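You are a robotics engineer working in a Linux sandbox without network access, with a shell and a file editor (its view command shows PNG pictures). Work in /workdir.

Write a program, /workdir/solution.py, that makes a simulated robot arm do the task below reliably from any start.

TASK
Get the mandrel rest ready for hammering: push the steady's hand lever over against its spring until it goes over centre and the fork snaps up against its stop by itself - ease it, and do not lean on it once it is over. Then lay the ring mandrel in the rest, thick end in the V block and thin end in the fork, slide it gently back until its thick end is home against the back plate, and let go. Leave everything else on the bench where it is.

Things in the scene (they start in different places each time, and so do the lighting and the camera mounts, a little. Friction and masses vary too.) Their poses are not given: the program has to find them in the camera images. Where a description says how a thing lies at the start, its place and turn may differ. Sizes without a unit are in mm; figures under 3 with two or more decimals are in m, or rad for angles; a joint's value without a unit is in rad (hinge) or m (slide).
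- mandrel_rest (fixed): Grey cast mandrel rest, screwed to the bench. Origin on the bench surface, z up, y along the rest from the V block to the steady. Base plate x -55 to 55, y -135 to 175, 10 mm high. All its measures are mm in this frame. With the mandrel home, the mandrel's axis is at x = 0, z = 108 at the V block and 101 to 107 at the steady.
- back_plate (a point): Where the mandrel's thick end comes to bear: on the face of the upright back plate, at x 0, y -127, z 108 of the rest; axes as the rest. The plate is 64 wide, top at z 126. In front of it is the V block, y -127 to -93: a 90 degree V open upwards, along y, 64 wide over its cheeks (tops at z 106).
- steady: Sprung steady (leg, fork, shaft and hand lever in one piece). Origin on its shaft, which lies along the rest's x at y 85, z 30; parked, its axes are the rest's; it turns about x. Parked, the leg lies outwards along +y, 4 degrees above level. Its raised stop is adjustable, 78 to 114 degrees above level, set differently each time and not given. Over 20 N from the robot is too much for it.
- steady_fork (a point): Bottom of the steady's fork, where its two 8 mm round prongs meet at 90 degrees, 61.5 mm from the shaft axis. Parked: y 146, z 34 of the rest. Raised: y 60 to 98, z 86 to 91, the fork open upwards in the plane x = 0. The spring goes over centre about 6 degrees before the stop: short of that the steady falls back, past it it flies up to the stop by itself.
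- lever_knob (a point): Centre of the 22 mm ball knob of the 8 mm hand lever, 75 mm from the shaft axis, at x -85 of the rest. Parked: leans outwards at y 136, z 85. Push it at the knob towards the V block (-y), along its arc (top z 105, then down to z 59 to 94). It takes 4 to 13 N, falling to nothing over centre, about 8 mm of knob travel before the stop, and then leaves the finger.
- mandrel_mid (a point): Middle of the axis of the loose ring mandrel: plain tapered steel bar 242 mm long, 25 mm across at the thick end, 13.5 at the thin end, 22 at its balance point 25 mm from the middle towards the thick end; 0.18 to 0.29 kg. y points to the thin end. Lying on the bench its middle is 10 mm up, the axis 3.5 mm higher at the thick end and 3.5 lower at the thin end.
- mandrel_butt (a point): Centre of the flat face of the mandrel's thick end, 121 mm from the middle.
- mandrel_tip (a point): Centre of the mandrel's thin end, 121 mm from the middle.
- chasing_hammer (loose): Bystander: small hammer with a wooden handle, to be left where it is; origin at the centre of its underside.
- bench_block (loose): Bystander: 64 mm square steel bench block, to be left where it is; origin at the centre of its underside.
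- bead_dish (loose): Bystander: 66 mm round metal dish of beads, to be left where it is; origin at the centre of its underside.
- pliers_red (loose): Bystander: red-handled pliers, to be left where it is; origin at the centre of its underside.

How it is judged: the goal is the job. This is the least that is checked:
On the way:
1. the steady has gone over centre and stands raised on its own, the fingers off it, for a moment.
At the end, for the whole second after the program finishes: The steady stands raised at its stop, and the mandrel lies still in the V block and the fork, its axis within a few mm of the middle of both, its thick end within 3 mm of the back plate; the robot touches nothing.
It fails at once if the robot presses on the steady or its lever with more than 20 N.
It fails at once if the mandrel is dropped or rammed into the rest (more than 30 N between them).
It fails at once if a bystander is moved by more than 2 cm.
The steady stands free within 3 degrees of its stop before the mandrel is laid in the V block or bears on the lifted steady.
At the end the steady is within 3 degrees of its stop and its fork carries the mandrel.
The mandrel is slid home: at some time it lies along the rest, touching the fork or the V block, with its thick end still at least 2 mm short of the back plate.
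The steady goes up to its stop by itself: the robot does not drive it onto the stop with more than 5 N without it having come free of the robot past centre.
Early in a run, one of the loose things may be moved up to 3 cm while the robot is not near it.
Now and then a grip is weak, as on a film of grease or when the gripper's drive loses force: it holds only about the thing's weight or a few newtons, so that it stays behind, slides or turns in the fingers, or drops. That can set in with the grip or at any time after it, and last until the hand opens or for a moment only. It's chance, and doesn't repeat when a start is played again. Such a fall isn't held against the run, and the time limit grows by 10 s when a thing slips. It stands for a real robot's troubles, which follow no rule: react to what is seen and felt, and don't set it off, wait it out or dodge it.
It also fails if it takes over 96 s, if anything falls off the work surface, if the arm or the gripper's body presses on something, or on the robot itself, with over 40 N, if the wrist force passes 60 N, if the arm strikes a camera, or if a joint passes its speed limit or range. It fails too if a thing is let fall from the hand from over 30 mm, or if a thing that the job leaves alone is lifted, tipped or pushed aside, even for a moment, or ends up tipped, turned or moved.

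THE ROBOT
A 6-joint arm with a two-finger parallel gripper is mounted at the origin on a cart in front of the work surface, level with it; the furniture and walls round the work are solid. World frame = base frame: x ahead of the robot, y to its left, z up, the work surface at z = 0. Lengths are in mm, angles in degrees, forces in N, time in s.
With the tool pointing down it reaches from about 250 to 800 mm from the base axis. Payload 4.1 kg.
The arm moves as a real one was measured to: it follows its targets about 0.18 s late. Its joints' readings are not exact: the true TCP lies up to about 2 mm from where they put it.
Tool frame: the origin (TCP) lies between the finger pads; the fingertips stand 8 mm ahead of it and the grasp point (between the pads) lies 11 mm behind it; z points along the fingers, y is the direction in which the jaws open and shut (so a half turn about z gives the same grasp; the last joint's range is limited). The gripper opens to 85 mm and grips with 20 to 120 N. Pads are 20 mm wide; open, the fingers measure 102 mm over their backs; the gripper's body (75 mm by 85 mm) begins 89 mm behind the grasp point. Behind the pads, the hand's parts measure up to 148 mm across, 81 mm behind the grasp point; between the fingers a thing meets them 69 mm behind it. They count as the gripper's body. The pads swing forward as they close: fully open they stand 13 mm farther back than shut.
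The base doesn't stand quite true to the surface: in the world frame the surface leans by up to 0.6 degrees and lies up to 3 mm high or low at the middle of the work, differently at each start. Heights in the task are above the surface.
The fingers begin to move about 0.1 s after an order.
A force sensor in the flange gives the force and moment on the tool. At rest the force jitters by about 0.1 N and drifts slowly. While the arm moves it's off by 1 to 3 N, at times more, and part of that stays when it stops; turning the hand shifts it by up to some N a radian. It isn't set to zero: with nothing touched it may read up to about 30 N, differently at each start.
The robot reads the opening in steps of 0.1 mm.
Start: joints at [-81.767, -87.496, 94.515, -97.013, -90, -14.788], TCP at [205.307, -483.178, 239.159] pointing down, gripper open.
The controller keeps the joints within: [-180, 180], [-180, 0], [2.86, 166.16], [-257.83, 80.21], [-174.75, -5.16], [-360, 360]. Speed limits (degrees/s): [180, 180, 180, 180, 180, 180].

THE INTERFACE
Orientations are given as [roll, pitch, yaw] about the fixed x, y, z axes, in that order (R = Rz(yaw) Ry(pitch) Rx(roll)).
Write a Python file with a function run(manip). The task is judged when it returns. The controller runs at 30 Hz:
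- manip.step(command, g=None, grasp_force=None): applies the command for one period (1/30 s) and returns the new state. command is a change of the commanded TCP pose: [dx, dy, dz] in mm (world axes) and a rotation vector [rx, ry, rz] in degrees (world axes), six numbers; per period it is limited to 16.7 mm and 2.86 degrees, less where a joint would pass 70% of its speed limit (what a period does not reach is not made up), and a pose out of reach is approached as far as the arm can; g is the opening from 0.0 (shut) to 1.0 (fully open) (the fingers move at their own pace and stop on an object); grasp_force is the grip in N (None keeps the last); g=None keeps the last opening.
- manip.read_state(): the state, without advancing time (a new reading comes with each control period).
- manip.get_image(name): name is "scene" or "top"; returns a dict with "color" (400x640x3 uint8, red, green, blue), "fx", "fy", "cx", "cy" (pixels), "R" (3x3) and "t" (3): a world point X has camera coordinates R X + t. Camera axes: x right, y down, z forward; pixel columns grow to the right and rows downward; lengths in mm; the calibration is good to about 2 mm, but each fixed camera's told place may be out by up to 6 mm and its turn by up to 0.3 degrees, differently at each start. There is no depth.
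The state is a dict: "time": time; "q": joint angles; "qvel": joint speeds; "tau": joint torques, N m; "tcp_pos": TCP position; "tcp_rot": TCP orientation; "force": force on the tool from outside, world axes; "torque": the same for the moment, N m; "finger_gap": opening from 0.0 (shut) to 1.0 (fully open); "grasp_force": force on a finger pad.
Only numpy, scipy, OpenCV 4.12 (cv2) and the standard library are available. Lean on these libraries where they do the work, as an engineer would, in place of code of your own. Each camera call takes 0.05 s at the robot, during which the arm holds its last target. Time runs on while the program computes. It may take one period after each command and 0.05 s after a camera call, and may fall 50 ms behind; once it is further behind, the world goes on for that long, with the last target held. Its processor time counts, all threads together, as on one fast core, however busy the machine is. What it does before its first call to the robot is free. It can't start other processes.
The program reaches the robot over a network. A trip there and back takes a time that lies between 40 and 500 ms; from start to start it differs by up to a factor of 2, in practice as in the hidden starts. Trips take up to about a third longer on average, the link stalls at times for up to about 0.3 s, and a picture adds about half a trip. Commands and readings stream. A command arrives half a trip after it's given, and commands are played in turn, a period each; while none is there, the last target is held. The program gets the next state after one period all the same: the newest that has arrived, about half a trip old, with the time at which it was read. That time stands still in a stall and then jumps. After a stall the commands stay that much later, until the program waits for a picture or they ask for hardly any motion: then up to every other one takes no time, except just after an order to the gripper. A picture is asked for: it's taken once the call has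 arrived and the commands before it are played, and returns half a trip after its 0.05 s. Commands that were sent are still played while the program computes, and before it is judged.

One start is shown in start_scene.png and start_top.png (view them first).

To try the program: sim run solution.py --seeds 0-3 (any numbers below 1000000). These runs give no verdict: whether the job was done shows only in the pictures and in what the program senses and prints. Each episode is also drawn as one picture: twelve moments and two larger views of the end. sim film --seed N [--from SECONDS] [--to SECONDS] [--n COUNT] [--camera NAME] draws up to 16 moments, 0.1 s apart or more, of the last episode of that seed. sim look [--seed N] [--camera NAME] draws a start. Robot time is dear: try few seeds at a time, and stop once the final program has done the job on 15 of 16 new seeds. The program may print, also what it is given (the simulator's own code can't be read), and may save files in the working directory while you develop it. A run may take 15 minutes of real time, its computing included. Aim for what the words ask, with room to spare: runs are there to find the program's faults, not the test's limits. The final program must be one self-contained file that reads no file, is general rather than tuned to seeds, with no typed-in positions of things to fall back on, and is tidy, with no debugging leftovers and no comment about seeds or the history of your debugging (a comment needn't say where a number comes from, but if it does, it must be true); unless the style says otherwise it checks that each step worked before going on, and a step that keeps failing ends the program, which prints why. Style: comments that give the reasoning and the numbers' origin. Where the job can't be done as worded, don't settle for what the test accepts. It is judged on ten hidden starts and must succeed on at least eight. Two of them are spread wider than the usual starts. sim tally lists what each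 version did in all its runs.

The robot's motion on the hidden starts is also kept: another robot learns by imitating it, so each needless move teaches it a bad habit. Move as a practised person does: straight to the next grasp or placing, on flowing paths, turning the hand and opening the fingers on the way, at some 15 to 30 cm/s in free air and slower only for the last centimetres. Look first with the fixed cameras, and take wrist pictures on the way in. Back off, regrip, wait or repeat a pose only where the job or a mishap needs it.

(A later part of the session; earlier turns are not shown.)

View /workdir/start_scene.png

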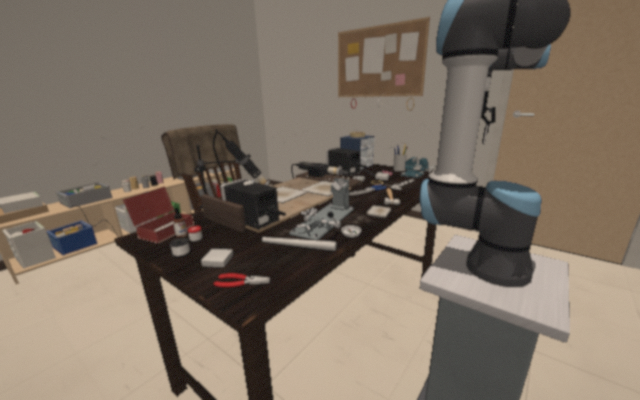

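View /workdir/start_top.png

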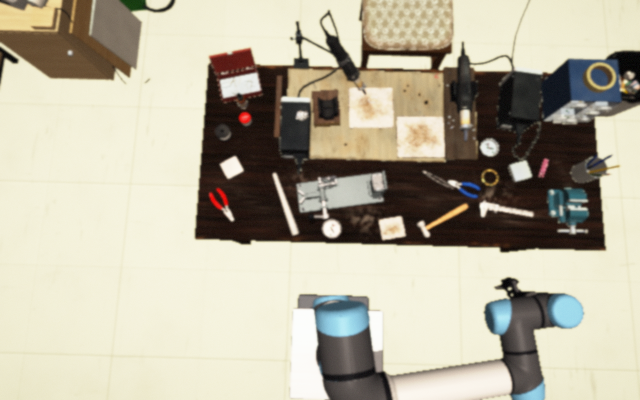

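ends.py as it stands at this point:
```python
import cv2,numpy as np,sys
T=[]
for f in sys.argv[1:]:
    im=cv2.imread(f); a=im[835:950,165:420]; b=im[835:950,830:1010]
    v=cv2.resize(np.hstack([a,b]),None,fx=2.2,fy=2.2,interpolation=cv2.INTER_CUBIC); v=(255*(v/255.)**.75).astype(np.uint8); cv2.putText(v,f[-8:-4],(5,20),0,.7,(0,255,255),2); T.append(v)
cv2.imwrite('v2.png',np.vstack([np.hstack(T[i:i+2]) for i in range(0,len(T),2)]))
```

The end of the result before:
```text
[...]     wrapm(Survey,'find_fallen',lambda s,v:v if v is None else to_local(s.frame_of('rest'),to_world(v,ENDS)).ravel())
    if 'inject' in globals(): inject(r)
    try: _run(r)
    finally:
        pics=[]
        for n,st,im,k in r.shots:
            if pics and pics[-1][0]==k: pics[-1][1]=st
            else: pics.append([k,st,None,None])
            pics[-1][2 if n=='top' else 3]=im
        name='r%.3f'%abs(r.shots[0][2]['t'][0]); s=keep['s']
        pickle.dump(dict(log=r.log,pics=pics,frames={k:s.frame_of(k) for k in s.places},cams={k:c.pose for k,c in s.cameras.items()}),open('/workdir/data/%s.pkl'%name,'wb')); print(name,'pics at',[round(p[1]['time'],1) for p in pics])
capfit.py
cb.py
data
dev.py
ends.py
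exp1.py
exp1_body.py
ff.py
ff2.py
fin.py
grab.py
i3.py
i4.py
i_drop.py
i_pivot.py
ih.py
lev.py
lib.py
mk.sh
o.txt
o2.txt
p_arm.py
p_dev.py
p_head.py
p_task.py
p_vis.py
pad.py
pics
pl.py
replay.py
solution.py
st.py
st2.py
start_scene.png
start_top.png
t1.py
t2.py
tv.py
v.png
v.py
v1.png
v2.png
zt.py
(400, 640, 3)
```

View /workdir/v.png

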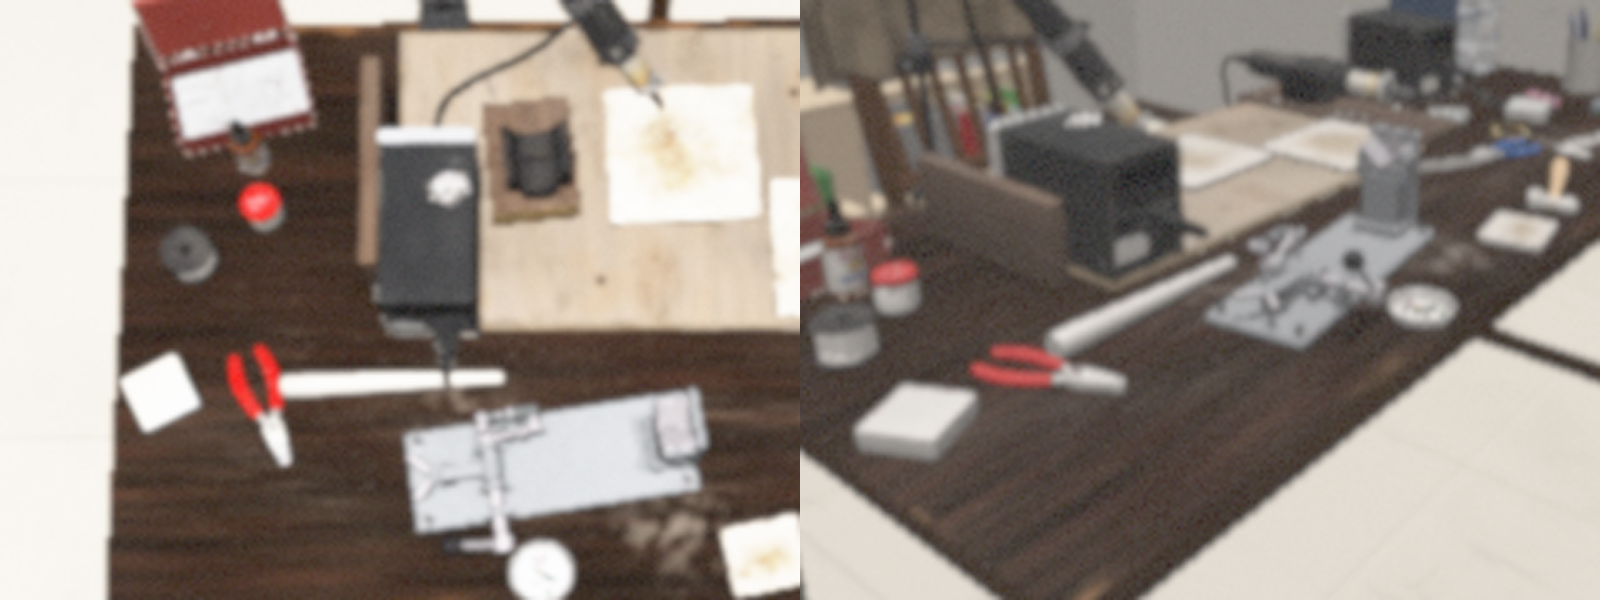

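```bash
cd /workdir && python3 ends.py $(grep drawn o.txt | awk '{print $NF}') && cp v2.png v3.png; python3 ends.py $(grep drawn o2.txt | awk '{print $NF}'); sim tally | tail -15; cat fin.py lib.py; ls data | wc -l; ls data | head -30; cat grab.py
```

View /workdir/v3.png

View /workdir/v2.png

```text
versions 1-6: 40 runs
version 7, t1.py: 1 runs, on seeds 103; peak wrist force 17 N, highest fall 0 mm, largest shift of a thing to be left alone 0 mm
version 8, t2.py: 1 runs, on seeds 104; peak wrist force 6 N, highest fall 46 mm, largest shift of a thing to be left alone 0 mm
version 9, t1.py: 1 runs, on seeds 105; peak wrist force 6 N, highest fall 86 mm, largest shift of a thing to be left alone 0 mm
version 10, t2.py: 1 runs, on seeds 106; peak wrist force 7 N, highest fall 12 mm, largest shift of a thing to be left alone 0 mm
version 11, t1.py: 1 runs, on seeds 105; peak wrist force 11 N, highest fall 94 mm, largest shift of a thing to be left alone 0 mm
version 12, t2.py: 1 runs, on seeds 106; peak wrist force 9 N, highest fall 12 mm, largest shift of a thing to be left alone 0 mm
version 13, t1.py: 1 runs, on seeds 107; peak wrist force 13 N, highest fall 7 mm, largest shift of a thing to be left alone 0 mm
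version 14, t2.py: 1 runs, on seeds 108; peak wrist force 15 N, highest fall 0 mm, largest shift of a thing to be left alone 0 mm
version 15, t2.py: 1 runs, on seeds 103; peak wrist force 12 N, highest fall 0 mm, largest shift of a thing to be left alone 0 mm
version 16, solution.py: 16 runs, on seeds 2000-2007,731000-731007; peak wrist force 11 N, highest fall 0 mm, largest shift of a thing to be left alone 0 mm
version 17, dev.py: 1 runs, on seeds 2002; peak wrist force 9 N, highest fall 0 mm, largest shift of a thing to be left alone 0 mm
version 18, solution.py as it stands: 17 runs, on seeds 540000-540015,731007; peak wrist force 65 N, highest fall 0 mm, largest shift of a thing to be left alone 0 mm
exec(open('replay.py').read())
import sys
T=[]
for n in sys.argv[1:]:
    d=pickle.load(open('data/%s.pkl'%n,'rb')); rest=d['frames']['rest']; p=d['pics'][-1]; cam=Camera(p[3]); cam.pose=d['cams']['scene']
    o=cam.project(to_world(rest,(0,0,75))).round().astype(int)-[50,32]
    v=cv2.resize(p[3]['color'][o[1]:o[1]+64,o[0]:o[0]+96],None,fx=5,fy=5,interpolation=cv2.INTER_CUBIC); v=(255*(v/255.)**.8).astype(np.uint8)
    q=cam.project(to_world(rest,(0,115,104))); cv2.circle(v,tuple(map(int,((q-o+.5)*5))),2,(255,0,0),-1); cv2.putText(v,n,(5,15),0,.5,(255,255,0)); T.append(v)
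T+=[T[0]*0]*(-len(T)%4); cv2.imwrite('v2.png',np.vstack([np.hstack(T[i:i+4]) for i in range(0,len(T),4)])[...,::-1])
import pickle,cv2,numpy as np
def load(k): return pickle.load(open('/workdir/data/g%03d.pkl'%k,'rb'))
def proj(im,X):
    c=np.asarray(X,float)@im['R'].T+im['t']
    return np.stack([im['fx']*c[...,0]/c[...,2]+im['cx'],im['fy']*c[...,1]/c[...,2]+im['cy']],-1)
def ortho(im,xr,yr,z,res):
    xs=np.arange(xr[1],xr[0],-res); ys=np.arange(yr[1],yr[0],-res)
    X,Y=np.meshgrid(xs,ys,indexing='ij')
    p=proj(im,np.stack([X,Y,np.full_like(X,z)],-1)).astype(np.float32)
    return cv2.remap(im['color'],p[...,0],p[...,1],cv2.INTER_CUBIC)
def plot(panels,fn='v.png',W=1700,H=260):
    out=[]
    cols=[(0,0,220),(0,150,0),(220,0,0),(0,0,0),(200,0,200),(0,160,200)]
    for title,x,ys in panels:
        im=np.full((H,W,3),255,np.uint8); ys=np.array(ys,float); x=np.array(x,float)
        if ys.ndim==1: ys=ys[:,None]
        lo,hi=np.nanmin(ys),np.nanmax(ys)+1e-6
        fx=lambda v:60+(v-x.min())/(np.ptp(x)+1e-9)*(W-70); fy=lambda v:H-22-(v-lo)/(hi-lo)*(H-40)
        def ticks(a,b,n):
            s=10**np.floor(np.log10((b-a)/n)); s*=[k for k in (1,2,5,10) if (b-a)/(s*k)<=n*1.5][0]
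            return np.arange(np.ceil(a/s)*s,b,s)
        for v in ticks(lo,hi,7): cv2.line(im,(60,int(fy(v))),(W,int(fy(v))),(225,)*3); cv2.putText(im,'%g'%round(v,4),(2,int(fy(v))+4),0,.4,(0,0,0))
        for v in ticks(x.min(),x.max(),22): cv2.line(im,(int(fx(v)),0),(int(fx(v)),H-20),(225,)*3); cv2.putText(im,'%g'%round(v,4),(int(fx(v))-8,H-6),0,.4,(0,0,0))
        for j in range(ys.shape[1]): cv2.polylines(im,[np.c_[fx(x),fy(ys[:,j])].astype(np.int32)],False,cols[j%6],1,cv2.LINE_AA)
        cv2.putText(im,title,(70,14),0,.5,(0,0,0)); out.append(im)
    cv2.imwrite(fn,np.vstack(out))
213
cap.npy
e1.pkl
fix.pkl
g000.pkl
g001.pkl
g002.pkl
g003.pkl
g004.pkl
g005.pkl
g006.pkl
g007.pkl
g008.pkl
g009.pkl
g010.pkl
g011.pkl
g012.pkl
g013.pkl
g014.pkl
g015.pkl
g016.pkl
g017.pkl
g018.pkl
g019.pkl
g020.pkl
g021.pkl
g022.pkl
g023.pkl
g024.pkl
g025.pkl
g026.pkl
import numpy as np, pickle, time, os
def run(m):
    d={'s':m.read_state()}
    for n in ('top','scene'):
        d[n]=[m.get_image(n)]
    print(m.read_state()['time'])
    k=len([f for f in os.listdir('/workdir/data') if f.startswith('g')])
    pickle.dump(d,open('/workdir/data/g%03d.pkl'%k,'wb')); print(k)
Traceback (most recent call last):
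  File "/workdir/ends.py", line 6, in <module>
    cv2.imwrite('v2.png',np.vstack([np.hstack(T[i:i+2]) for i in range(0,len(T),2)]))
                         ~~~~~~~~~^^^^^^^^^^^^^^^^^^^^^^^^^^^^^^^^^^^^^^^^^^^^^^^^^^
ValueError: all the input array dimensions except for the concatenation axis must match exactly, but along dimension 1, the array at index 0 has size 1914 and the array at index 4 has size 957
```

```text
The path /workdir/v3.png does not exist. Please provide a valid path.
```

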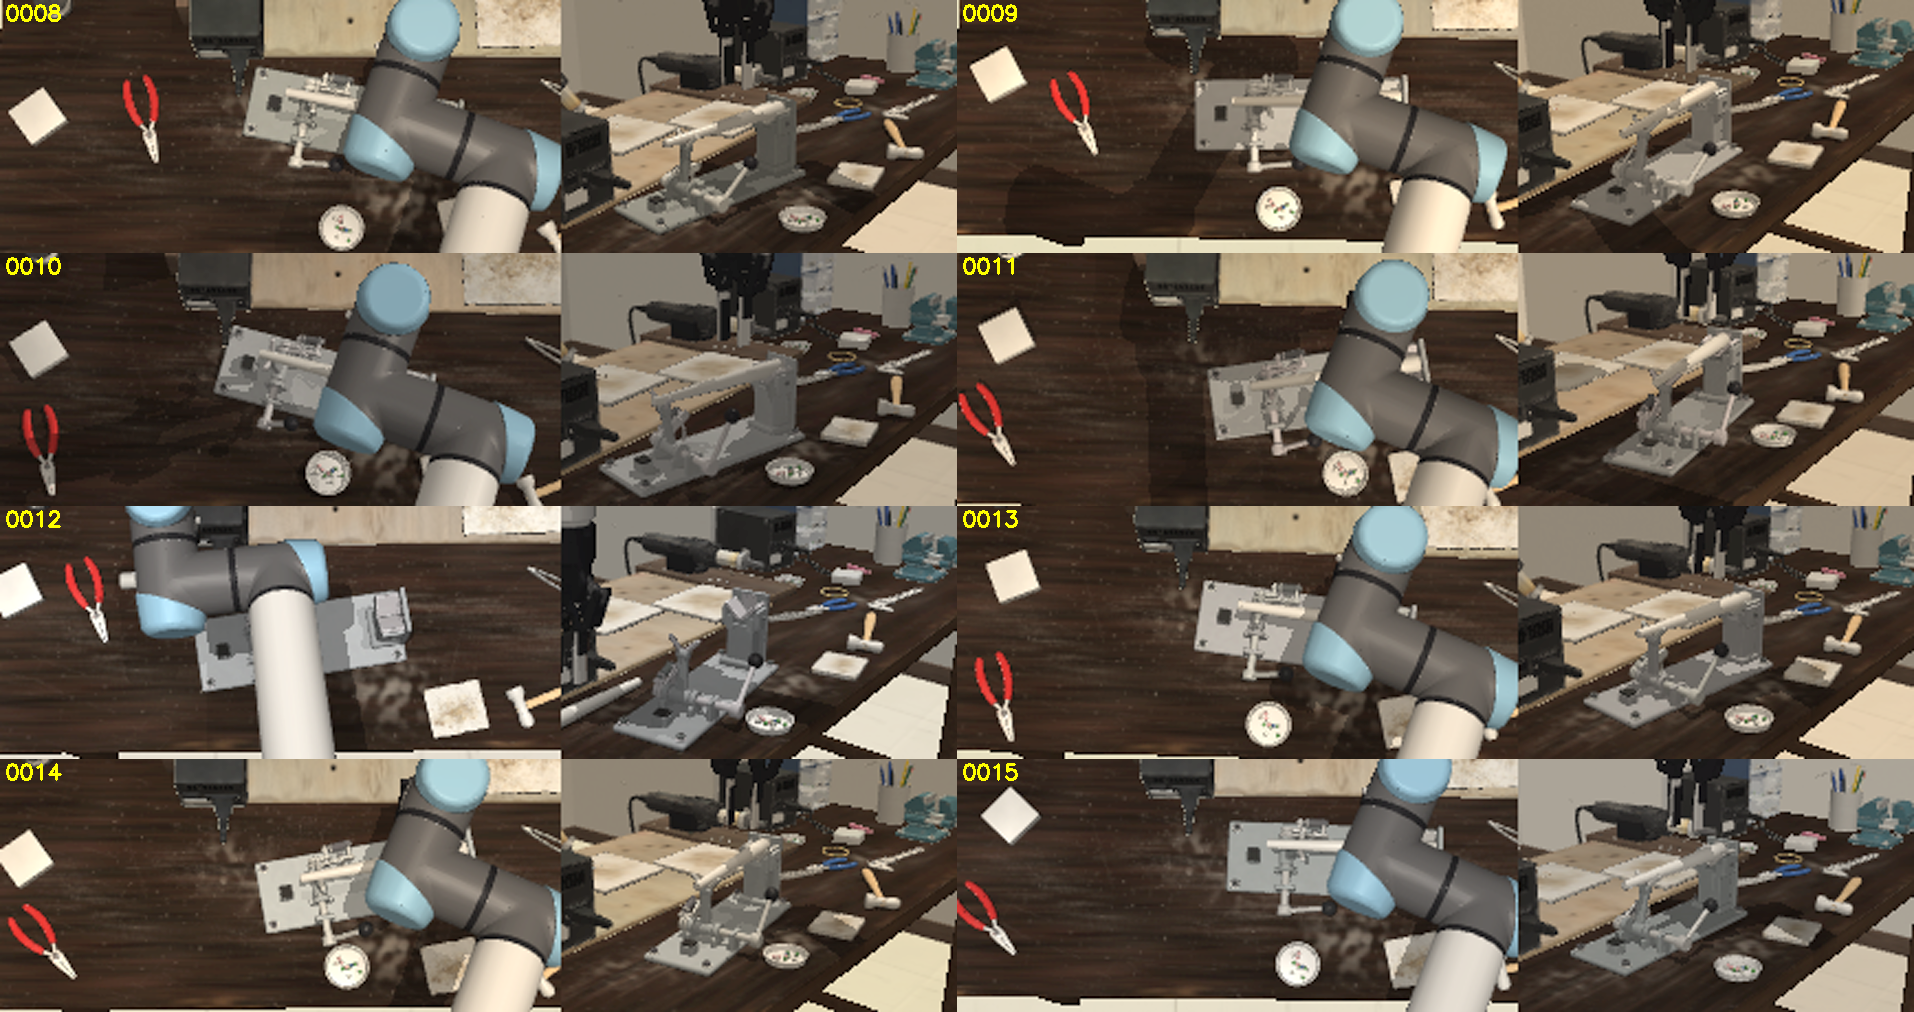

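```bash
cd /workdir && python3 ends.py $(grep drawn o.txt | grep 5400 | awk '{print $NF}') && cp v2.png v3.png; cat replay.py; cat st2.py; sed -n 227,364p p_vis.py; ls data | grep -v '^[gr]'; ls data | grep -c '^g'
```

View /workdir/v3.png

```text
from lib import *
import time
exec(open('solution.py').read())
np.set_printoptions(precision=2,suppress=True,linewidth=200)
class FA:
    tool=Arm.tool
    def set(s,p): s.state=p[1]; s.p=p
    def picture(s,n): return s.p[2 if n=='top' else 3]
exec(open('replay.py').read())
import glob
ims=[load(k)['top'][0] for k in range(27)]
R=Rotation.from_matrix([i['R'] for i in ims]).mean().as_matrix(); C=np.mean([-i['R'].T@i['t'] for i in ims],0)
bad=[];S=[]
for f in sorted(glob.glob('data/top_*.png')):
    shot=dict(ims[0],R=R,t=-R@C,color=cv2.imread(f)[...,::-1].copy()*0.45+22); a=FA(); a.set((0,None,shot,None)); s=Survey(a); s.look('top')
    try: s.find_rest(); r=s.edges['rest'][0][0].found.mean(); h=heading(s.frame_of('rest'))/DEG; up=s.steady_is_up()
    except Failure: r=0;h=0;up=0
    T,e=s.find_mandrel(); m=0 if T is None else e.found.mean(); S.append((r,m))
    if r<.85 or m<.9 or abs(h)>30 or up:
        print(f,round(r,2),round(h),round(m,2),up,[np.round(np.array(p)*[1,1,57.3]) for p in search_bench(*s.view('top'),305,105,3)])
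        v=cv2.resize(shot["color"][120:270,180:480].astype(np.uint8),None,fx=2,fy=2,interpolation=cv2.INTER_CUBIC); cv2.putText(v,f[9:-4],(5,20),0,.6,(255,0,0),2); bad.append(v)
print(len(S),np.percentile(S,[0,2,10,50],axis=0))
if bad: bad=bad[:18]; bad+=[bad[0]*0]*(-len(bad)%3); cv2.imwrite('v2.png',np.vstack([np.hstack(bad[i:i+3]) for i in range(0,len(bad),3)])[...,::-1])
class Survey:
    """One estimate of both cameras' poses, the bench's plane, the rest and the lying mandrel."""

    # One standard deviation of what the task allows: 6 mm and 0.3 degrees for a camera, 3 mm and
    # 0.6 degrees for the bench. The things' places on the bench are as good as free.
    CAMERA = np.array([3, 3, 3, 0.15 * DEG, 0.15 * DEG, 0.15 * DEG])
    BENCH = np.array([0, 0, 2, 0.3 * DEG, 0.3 * DEG, 0])
    FLAT = np.array([30, 30, 0, 0, 0, 20 * DEG])
    LOOSE = np.array([30, 30, 5, 0.5 * DEG, 0.5 * DEG, 20 * DEG])

    def __init__(self, arm):
        self.arm = arm
        self.cameras, self.pictures = {}, {}
        self.first = {}  # each camera's first picture, in which the arm is out of the way
        self.errors = {"top": np.zeros(6), "scene": np.zeros(6), "bench": np.zeros(6)}
        self.middle = np.zeros(3)  # the point about which the bench leans
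        self.places = {}  # frames on the level bench
        self.edges = {}  # per thing: (Edges, how many pixels they may be out together)
        self.caps = []  # (Edges, frame of the cap, pixels)

    def frame_of(self, name):
        T = self.bench() @ self.places[name]
        return T @ LYING if name == "mandrel" else T

    def bench(self):
        return frame(self.middle) @ frame(*(self.errors["bench"] * self.BENCH).reshape(2, 3)) @ frame(-self.middle)

    def view(self, name):
        return self.cameras[name], grey(self.pictures[name])

    def look(self, *names):
        for name in names:
            shot = self.arm.picture(name)
            self.cameras.setdefault(name, Camera(shot))
            self.pictures[name] = shot["color"].astype(np.float32)
            self.first.setdefault(name, self.pictures[name])

    def sight_caps(self, *names):
        """Note where the caps are in the last pictures, taken with the arm at rest."""
        for name in names:
            camera, colour = self.cameras[name], self.pictures[name]
            blue = blueness(colour)
            for cap in cap_frames(self.arm.tool(), self.arm.state["q"][0] * DEG):
                if unit(to_local(cap, camera.eye))[2] < -0.12:  # seen from behind, its housing hides it
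                    continue
                shift = np.array([8, 8, 8, 0, 0, 0])
                T, _ = fit_outline([(camera, blue)], cap_outline, cap, shift, (5,))
                _, (edges,) = fit_outline([(camera, colour)], cap_outline, T, shift, (2, 1.5))
                if edges.found.mean() > 0.6:
                    self.caps.append((edges, cap, 0.25))

    def adjust(self):
        """Fit everything to all the edges seen so far."""
        errors, places = dict(self.errors), dict(self.places)
        sightings = self.caps + [(e, name, sigma) for name in places for e, sigma in self.edges[name]]

        def apply(v):
            v = v.reshape(-1, 6)
            self.errors = {name: errors[name] + d for name, d in zip(errors, v)}
            self.places = {name: places[name] @ frame(*(d * self.FLAT).reshape(2, 3))
                           for name, d in zip(places, v[len(errors):])}
            for name, camera in self.cameras.items():
                camera.pose = camera.told @ frame(*(self.errors[name] * self.CAMERA).reshape(2, 3))

        def misfit(v):
            apply(v)
            frames = {name: self.frame_of(name) for name in places}
            # An outline's points err together, so all of them count as about two measurements.
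            terms = [edge_misfit(e, frames[at] if isinstance(at, str) else at) / (sigma * np.sqrt(len(e.points) / 2))
                     for e, at, sigma in sightings]
            return np.concatenate(terms + list(self.errors.values()) + [v[6 * len(errors):]])

        apply(solve_linearised(misfit, 6 * (len(errors) + len(places))).x)

    def set_place(self, name, T, edges):
        on_level = np.linalg.inv(self.bench()) @ T
        self.places[name] = frame((*on_level[:2, 3], 0), heading(on_level) * UP)
        self.edges[name] = [(edges, 0.2)]

    def add_side_view(self, name, outline):
        """The low camera's view of a thing found from above, which tells the bench's height there."""
        _, (edges,) = fit_outline([self.view("scene")], outline, self.frame_of(name), self.LOOSE, (3, 2))
        if edges.found.mean() > 0.6:
            self.edges[name].append((edges, 0.3))

    def fit_rest(self, x, y, yaw):
        """The best fit near a place found by the search, which may be some 20 mm out lengthwise."""
        fits = []
        for middle in (20, 0, 40):  # the plate's middle is at y 20
            guess = frame((x, y, 0), yaw * UP) @ frame((0, -middle, 0))
            T, (edges,) = fit_outline([self.view("top")], rest_outline, guess, self.FLAT, (6, 3, 2))
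            fits.append((T, edges))
            if edges.found.mean() > 0.9:
                break
        return max(fits, key=lambda fit: fit[1].found.mean())

    def find_rest(self):
        camera, image = self.view("top")
        shaft = [SHAFT + np.outer(range(0, 17, 4), [1, 0, 0])]
        for x, y, yaw in search_bench(camera, image, 305, 105, 5):
            # Which end is which: the shaft sticks out beyond the plate on the lever's side only.
            fits = [self.fit_rest(x, y, turn) for turn in (yaw, yaw + np.pi)]
            T, edges = max(fits, key=lambda fit: camera.sample(image, to_world(fit[0], shaft)).min())
            if edges.found.mean() > 0.7 and (edges.points[:, 1] == 175).sum() > 6:  # the end fixes it lengthwise
                self.middle = to_world(T, (0, 100, 0))
                self.set_place("rest", T, edges)
                self.adjust()
                return
        raise Failure("the mandrel rest is not to be seen")

    def find_mandrel(self):
        """The frame and the edges of the mandrel, taken to lie on the bench, or (None, None)."""
        view = self.view("top")
        for x, y, yaw in search_bench(*view, 236, 15, 4):
            for turn in (yaw, yaw + np.pi):
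                guess = self.bench() @ frame((x, y, 0), turn * UP)
                T, (edges,) = fit_outline([view], mandrel_outline, guess @ LYING, self.FLAT, (5, 3, 2))
                # The wrong way round, or on the hammer's handle, about 3 points in 4 fit at best.
                if edges.found.mean() > 0.82:
                    return T, edges
        return None, None

    def measure_mandrel(self):
        """Find the undisturbed mandrel and take the bench's height from it; its frame, or None."""
        T, edges = self.find_mandrel()
        if T is None:
            return None
        self.set_place("mandrel", T, edges)
        self.add_side_view("mandrel", mandrel_upper_flank)
        self.adjust()
        return self.frame_of("mandrel")

    def lies_flat(self, T):
        """From above a mandrel that leans on something looks flat too; from the side it does not."""
        spread = np.array([0, 0, 5, 2 * DEG, 0, 0])
        seen, (edges,) = fit_outline([self.view("scene")], mandrel_upper_flank, T, spread, (3, 2))
        return edges.found.mean() > 0.5 and np.abs(to_local(T, to_world(seen, ENDS))).max(axis=0)[2] < 4

cap.npy
e1.pkl
fix.pkl
top_10.png
top_11.png
top_12.png
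top_13.png
top_14.png
top_15.png
top_16.png
top_17.png
top_18.png
top_19.png
top_2.png
top_20.png
top_21.png
top_22.png
top_23.png
top_24.png
top_25.png
top_3.png
top_3000.png
top_3001.png
top_3002.png
top_3003.png
top_3004.png
top_3005.png
top_3006.png
top_3007.png
top_3008.png
top_3009.png
top_3010.png
top_3011.png
top_3012.png
top_3013.png
top_3014.png
top_3015.png
top_3016.png
top_3017.png
top_3018.png
top_3019.png
top_3020.png
top_3021.png
top_3022.png
top_3023.png
top_3024.png
top_3025.png
top_3026.png
top_3027.png
top_3028.png
top_3029.png
top_3030.png
top_3031.png
top_3032.png
top_3033.png
top_3034.png
top_3035.png
top_3036.png
top_3037.png
top_3038.png
top_3039.png
top_3040.png
top_3041.png
top_3042.png
top_3043.png
top_3044.png
top_3045.png
top_3046.png
top_3047.png
top_3048.png
top_3049.png
top_3050.png
top_3051.png
top_3052.png
top_3053.png
top_3054.png
top_3055.png
top_3056.png
top_3057.png
top_3058.png
top_3059.png
top_3060.png
top_3061.png
top_3062.png
top_3063.png
top_3064.png
top_3065.png
top_3066.png
top_3067.png
top_3068.png
top_3069.png
top_3070.png
top_3071.png
top_3072.png
top_3073.png
top_3074.png
top_3075.png
top_3076.png
top_3077.png
top_3078.png
top_3079.png
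top_3080.png
top_3081.png
top_3082.png
top_3083.png
top_3084.png
top_3085.png
top_3086.png
top_3087.png
top_3088.png
top_3089.png
top_3090.png
top_3091.png
top_3092.png
top_3093.png
top_3094.png
top_3095.png
top_3096.png
top_3097.png
top_3098.png
top_3099.png
top_3100.png
top_3101.png
top_3102.png
top_3103.png
top_3104.png
top_3105.png
top_3106.png
top_3107.png
top_3108.png
top_3109.png
top_3110.png
top_3111.png
top_3112.png
top_3113.png
top_3114.png
top_3115.png
top_3116.png
top_3117.png
top_3118.png
top_3119.png
top_3120.png
top_3121.png
top_3122.png
top_3123.png
top_3124.png
top_3125.png
top_3126.png
top_3127.png
top_3128.png
top_3129.png
top_3130.png
top_3131.png
top_3132.png
top_3133.png
top_3134.png
top_3135.png
top_3136.png
top_3137.png
top_3138.png
top_3139.png
top_4.png
top_5.png
top_6.png
top_7.png
top_731007.png
top_8.png
top_9.png
27
```

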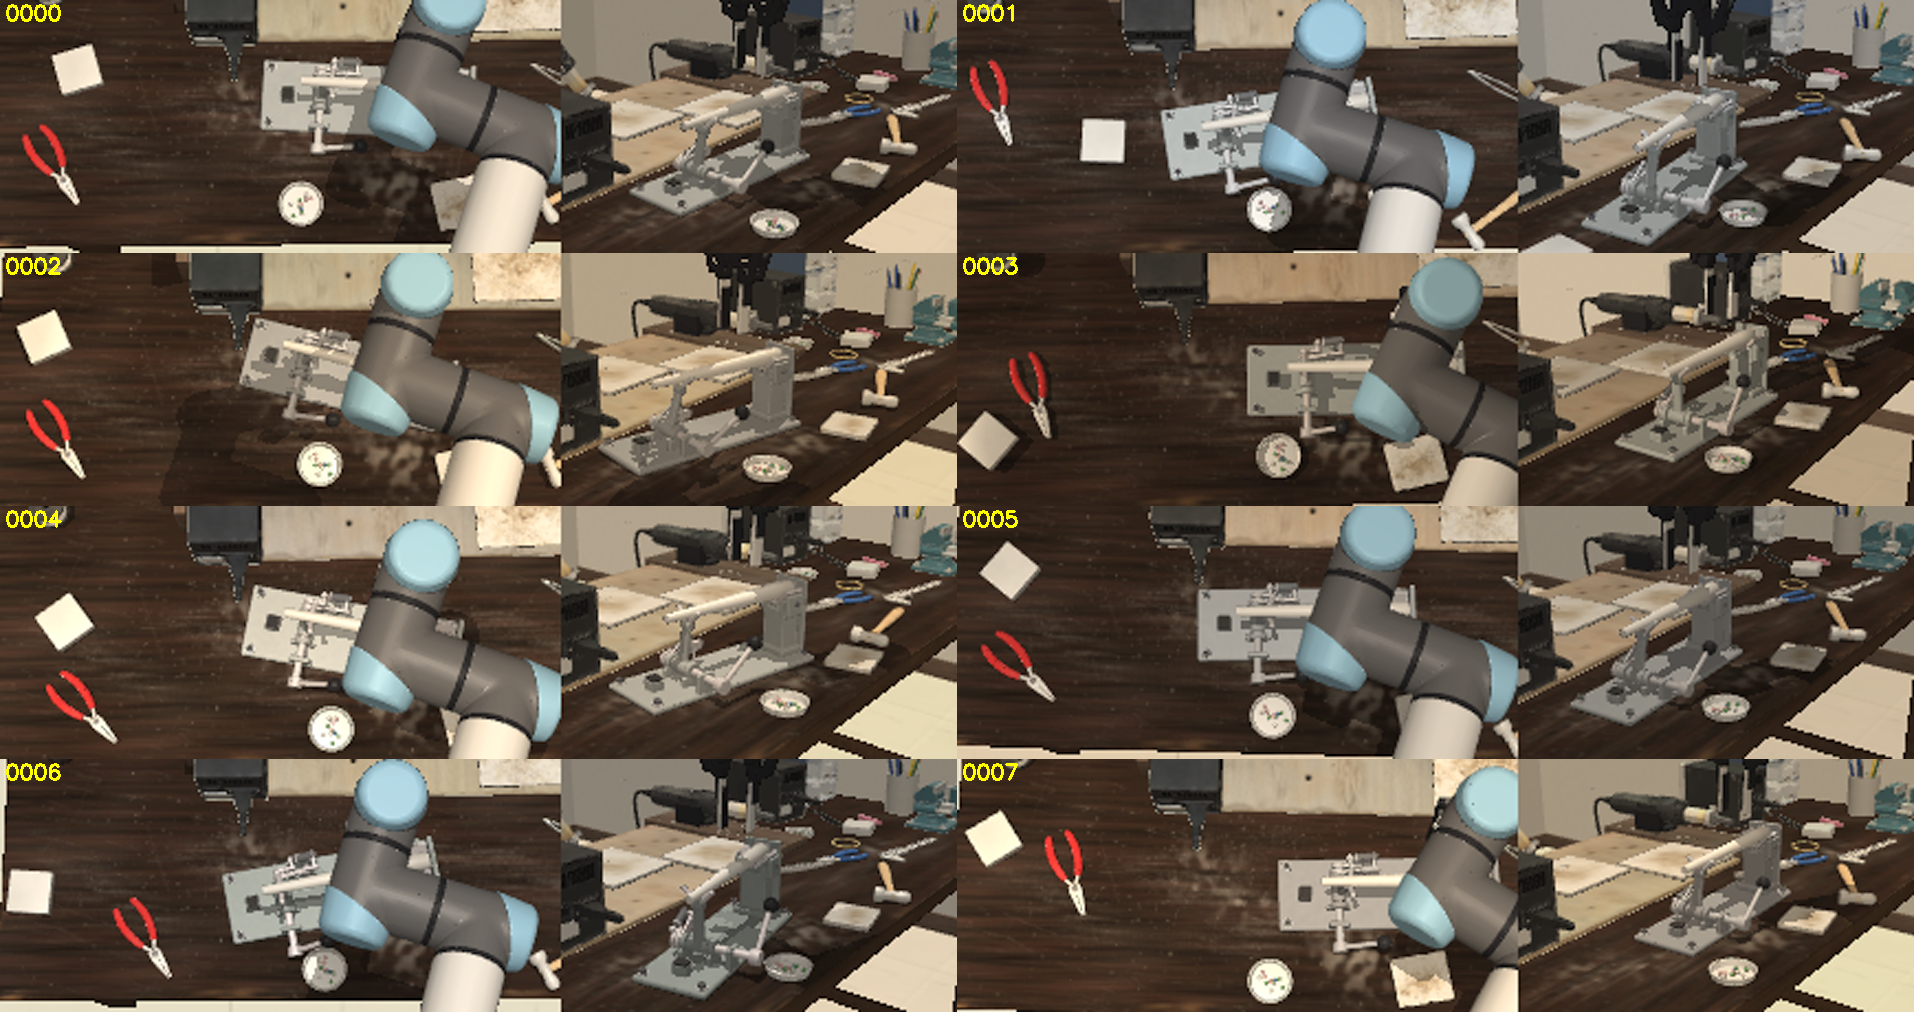

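```bash
cd /workdir && cat > cl.py <<'E'
exec(open('replay.py').read())
import glob
ims=[load(k)['top'][0] for k in range(27)]
R=Rotation.from_matrix([i['R'] for i in ims]).mean().as_matrix(); C=np.mean([-i['R'].T@i['t'] for i in ims],0)
out=[]
for f in sorted(glob.glob('data/top_*.png'))+['pics/look_169.png']:
    shot=dict(ims[0],R=R,t=-R@C,color=cv2.imread(f)[...,::-1].copy()); a=FA(); a.set((0,None,shot,None)); s=Survey(a); s.look('top')
    T,e=s.find_mandrel()
    o=ortho(shot,(380,760),(-50,450),10,1.5)[...,::-1].copy()
    out.append((f,T,o))
pickle.dump(out,open('cl.pkl','wb'))
P=np.array([[*to_world(T,(0,BALANCE,0))[:2],heading(T)/DEG] for f,T,o in out])
print(np.percentile(P,[0,2,10,50,90,98,100],axis=0)); print(P[-1])
idx=np.argsort(-P[:,0])[:20]; V=[]
for i in idx:
    f,T,o=out[i]; o=(255*(o/255.)**.7).astype(np.uint8); G=T@frame((0,BALANCE,0))
    q=to_world(G,[[-63,-20,0],[63,-20,0],[63,20,0],[-63,20,0]]); px=np.c_[(450-q[:,1])/1.5,(760-q[:,0])/1.5].astype(np.int32)
    cv2.polylines(o,[px],True,(0,255,0),1); cv2.putText(o,f[5:-4]+' %d'%P[i,0],(3,14),0,.5,(0,255,255),1); V.append(o)
cv2.imwrite('v.png',np.vstack([np.hstack(V[i:i+5]) for i in range(0,20,5)]))
E
python3 cl.py
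```

View /workdir/v.png

```text
[[ 421.73  109.82 -179.25]
 [ 439.96  149.26 -177.  ]
 [ 460.41  189.37 -161.85]
 [ 524.08  267.59   13.45]
 [ 578.94  346.94  164.74]
 [ 615.62  398.67  176.45]
 [ 649.6   419.35  179.25]]
[ 649.6   254.72 -177.56]
```

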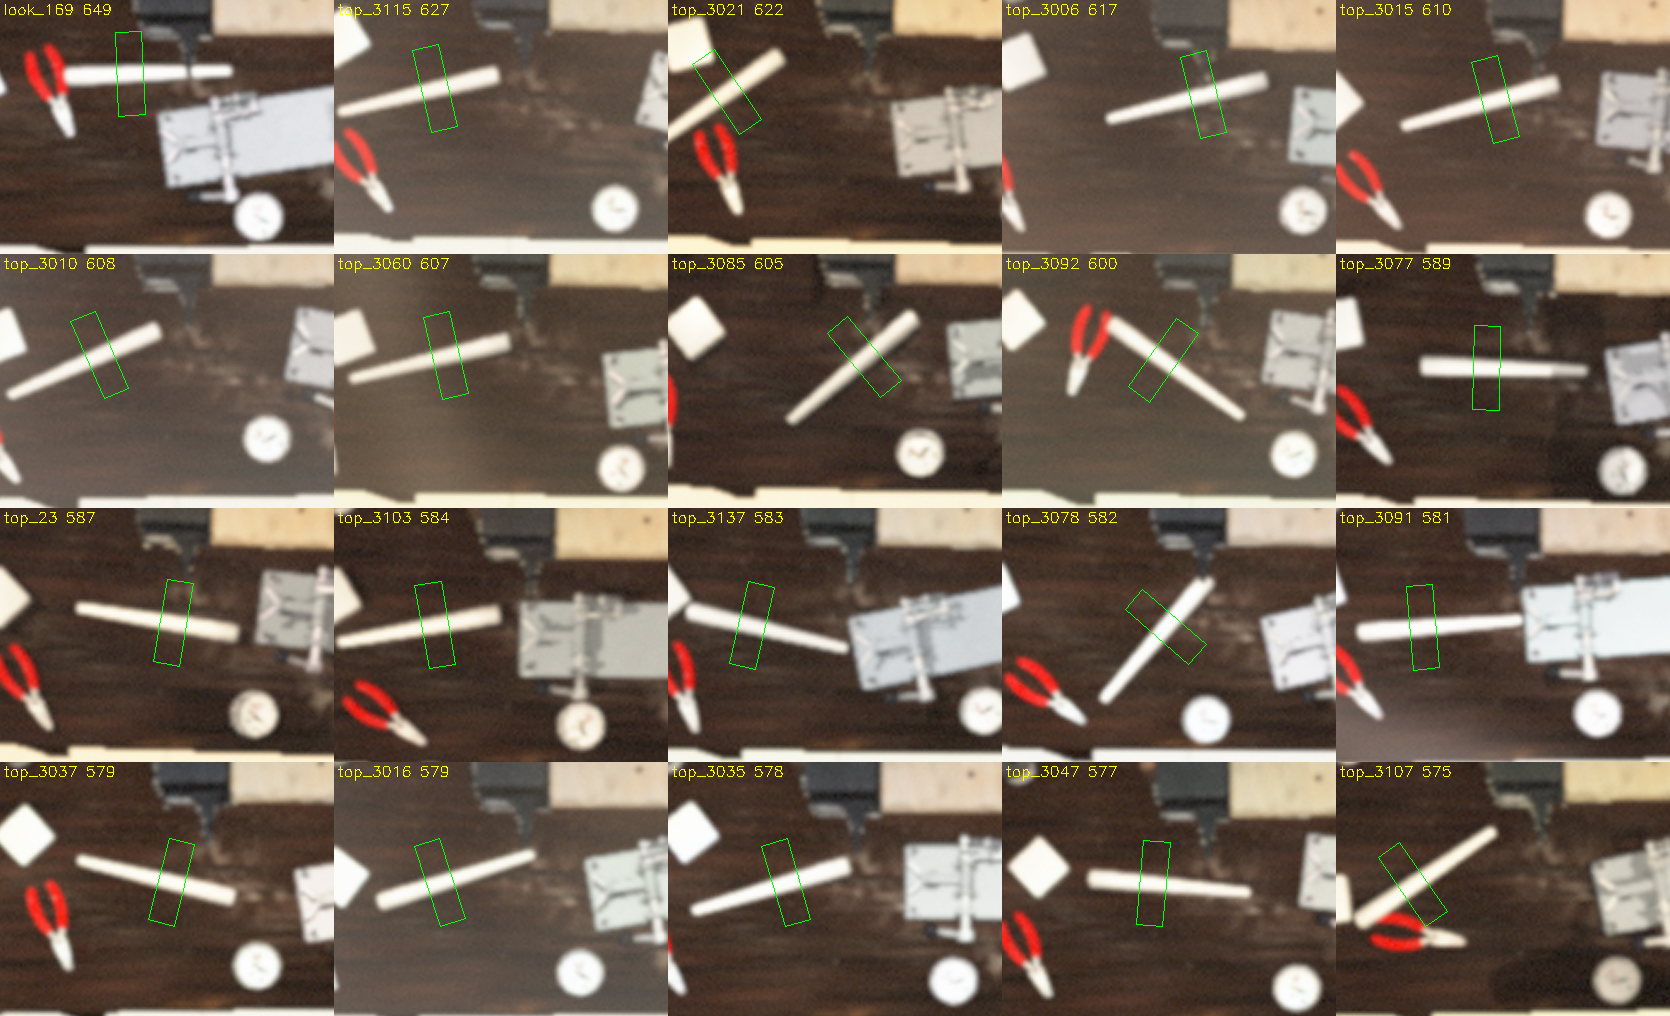

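```bash
cd /workdir && md5sum solution.py && python3 -m py_compile solution.py && grep -nE "^(import|from) |open\(.+['\"]|seed|pickle" solution.py; grep -hE "^seed .*(ran|stopped)|felt|Mishap|slip|weak|peaks" o.txt | cut -c1-150
```

```text
a312c93745752c994ccc2202b49f7bea  solution.py
9:from collections import namedtuple
11:import cv2
12:import numpy as np
13:from scipy.optimize import approx_fprime, least_squares
14:from scipy.spatial.transform import Rotation
seed 731007: ran (25.38 s, 0.41 s of it while the program computed)
  peaks (forces smoothed over 0.04 s; joint_speed as a share of its limit): {'wrist_N': 8.97, 'joint_speed': 0.35}
    The back plate was felt -1.0 mm from where the cameras put it.
seed 540000: ran (33.93 s, 0.62 s of it while the program computed)
  peaks (forces smoothed over 0.04 s; joint_speed as a share of its limit): {'wrist_N': 8.89, 'joint_speed': 0.39}
    Mishap at 15.1 s: the mandrel has slipped out of the fingers.
    The back plate was felt -0.6 mm from where the cameras put it.
seed 540001: ran (27.88 s, 0.28 s of it while the program computed)
  peaks (forces smoothed over 0.04 s; joint_speed as a share of its limit): {'wrist_N': 10.27, 'joint_speed': 0.34}
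    The back plate was felt -1.2 mm from where the cameras put it.
seed 540002: ran (26.65 s, 0.38 s of it while the program computed)
  peaks (forces smoothed over 0.04 s; joint_speed as a share of its limit): {'wrist_N': 11.29, 'joint_speed': 0.46}
    The back plate was felt +0.2 mm from where the cameras put it.
seed 540003: ran (27.98 s, 0.42 s of it while the program computed)
  peaks (forces smoothed over 0.04 s; joint_speed as a share of its limit): {'wrist_N': 9.54, 'joint_speed': 0.53}
    The back plate was felt -2.4 mm from where the cameras put it.
seed 540004: ran (25.5 s, 0.37 s of it while the program computed)
  peaks (forces smoothed over 0.04 s; joint_speed as a share of its limit): {'wrist_N': 10.81, 'joint_speed': 0.51}
    The back plate was felt +0.7 mm from where the cameras put it.
seed 540005: ran (25.13 s, 0.32 s of it while the program computed)
  peaks (forces smoothed over 0.04 s; joint_speed as a share of its limit): {'wrist_N': 9.66, 'joint_speed': 0.34}
    The back plate was felt -0.8 mm from where the cameras put it.
seed 540006: ran (25.27 s, 0.19 s of it while the program computed)
  peaks (forces smoothed over 0.04 s; joint_speed as a share of its limit): {'wrist_N': 8.82, 'joint_speed': 0.51}
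    The back plate was felt +1.9 mm from where the cameras put it.
seed 540007: ran (27.23 s, 0.21 s of it while the program computed)
  peaks (forces smoothed over 0.04 s; joint_speed as a share of its limit): {'wrist_N': 10.11, 'joint_speed': 0.35}
    The back plate was felt +1.5 mm from where the cameras put it.
```

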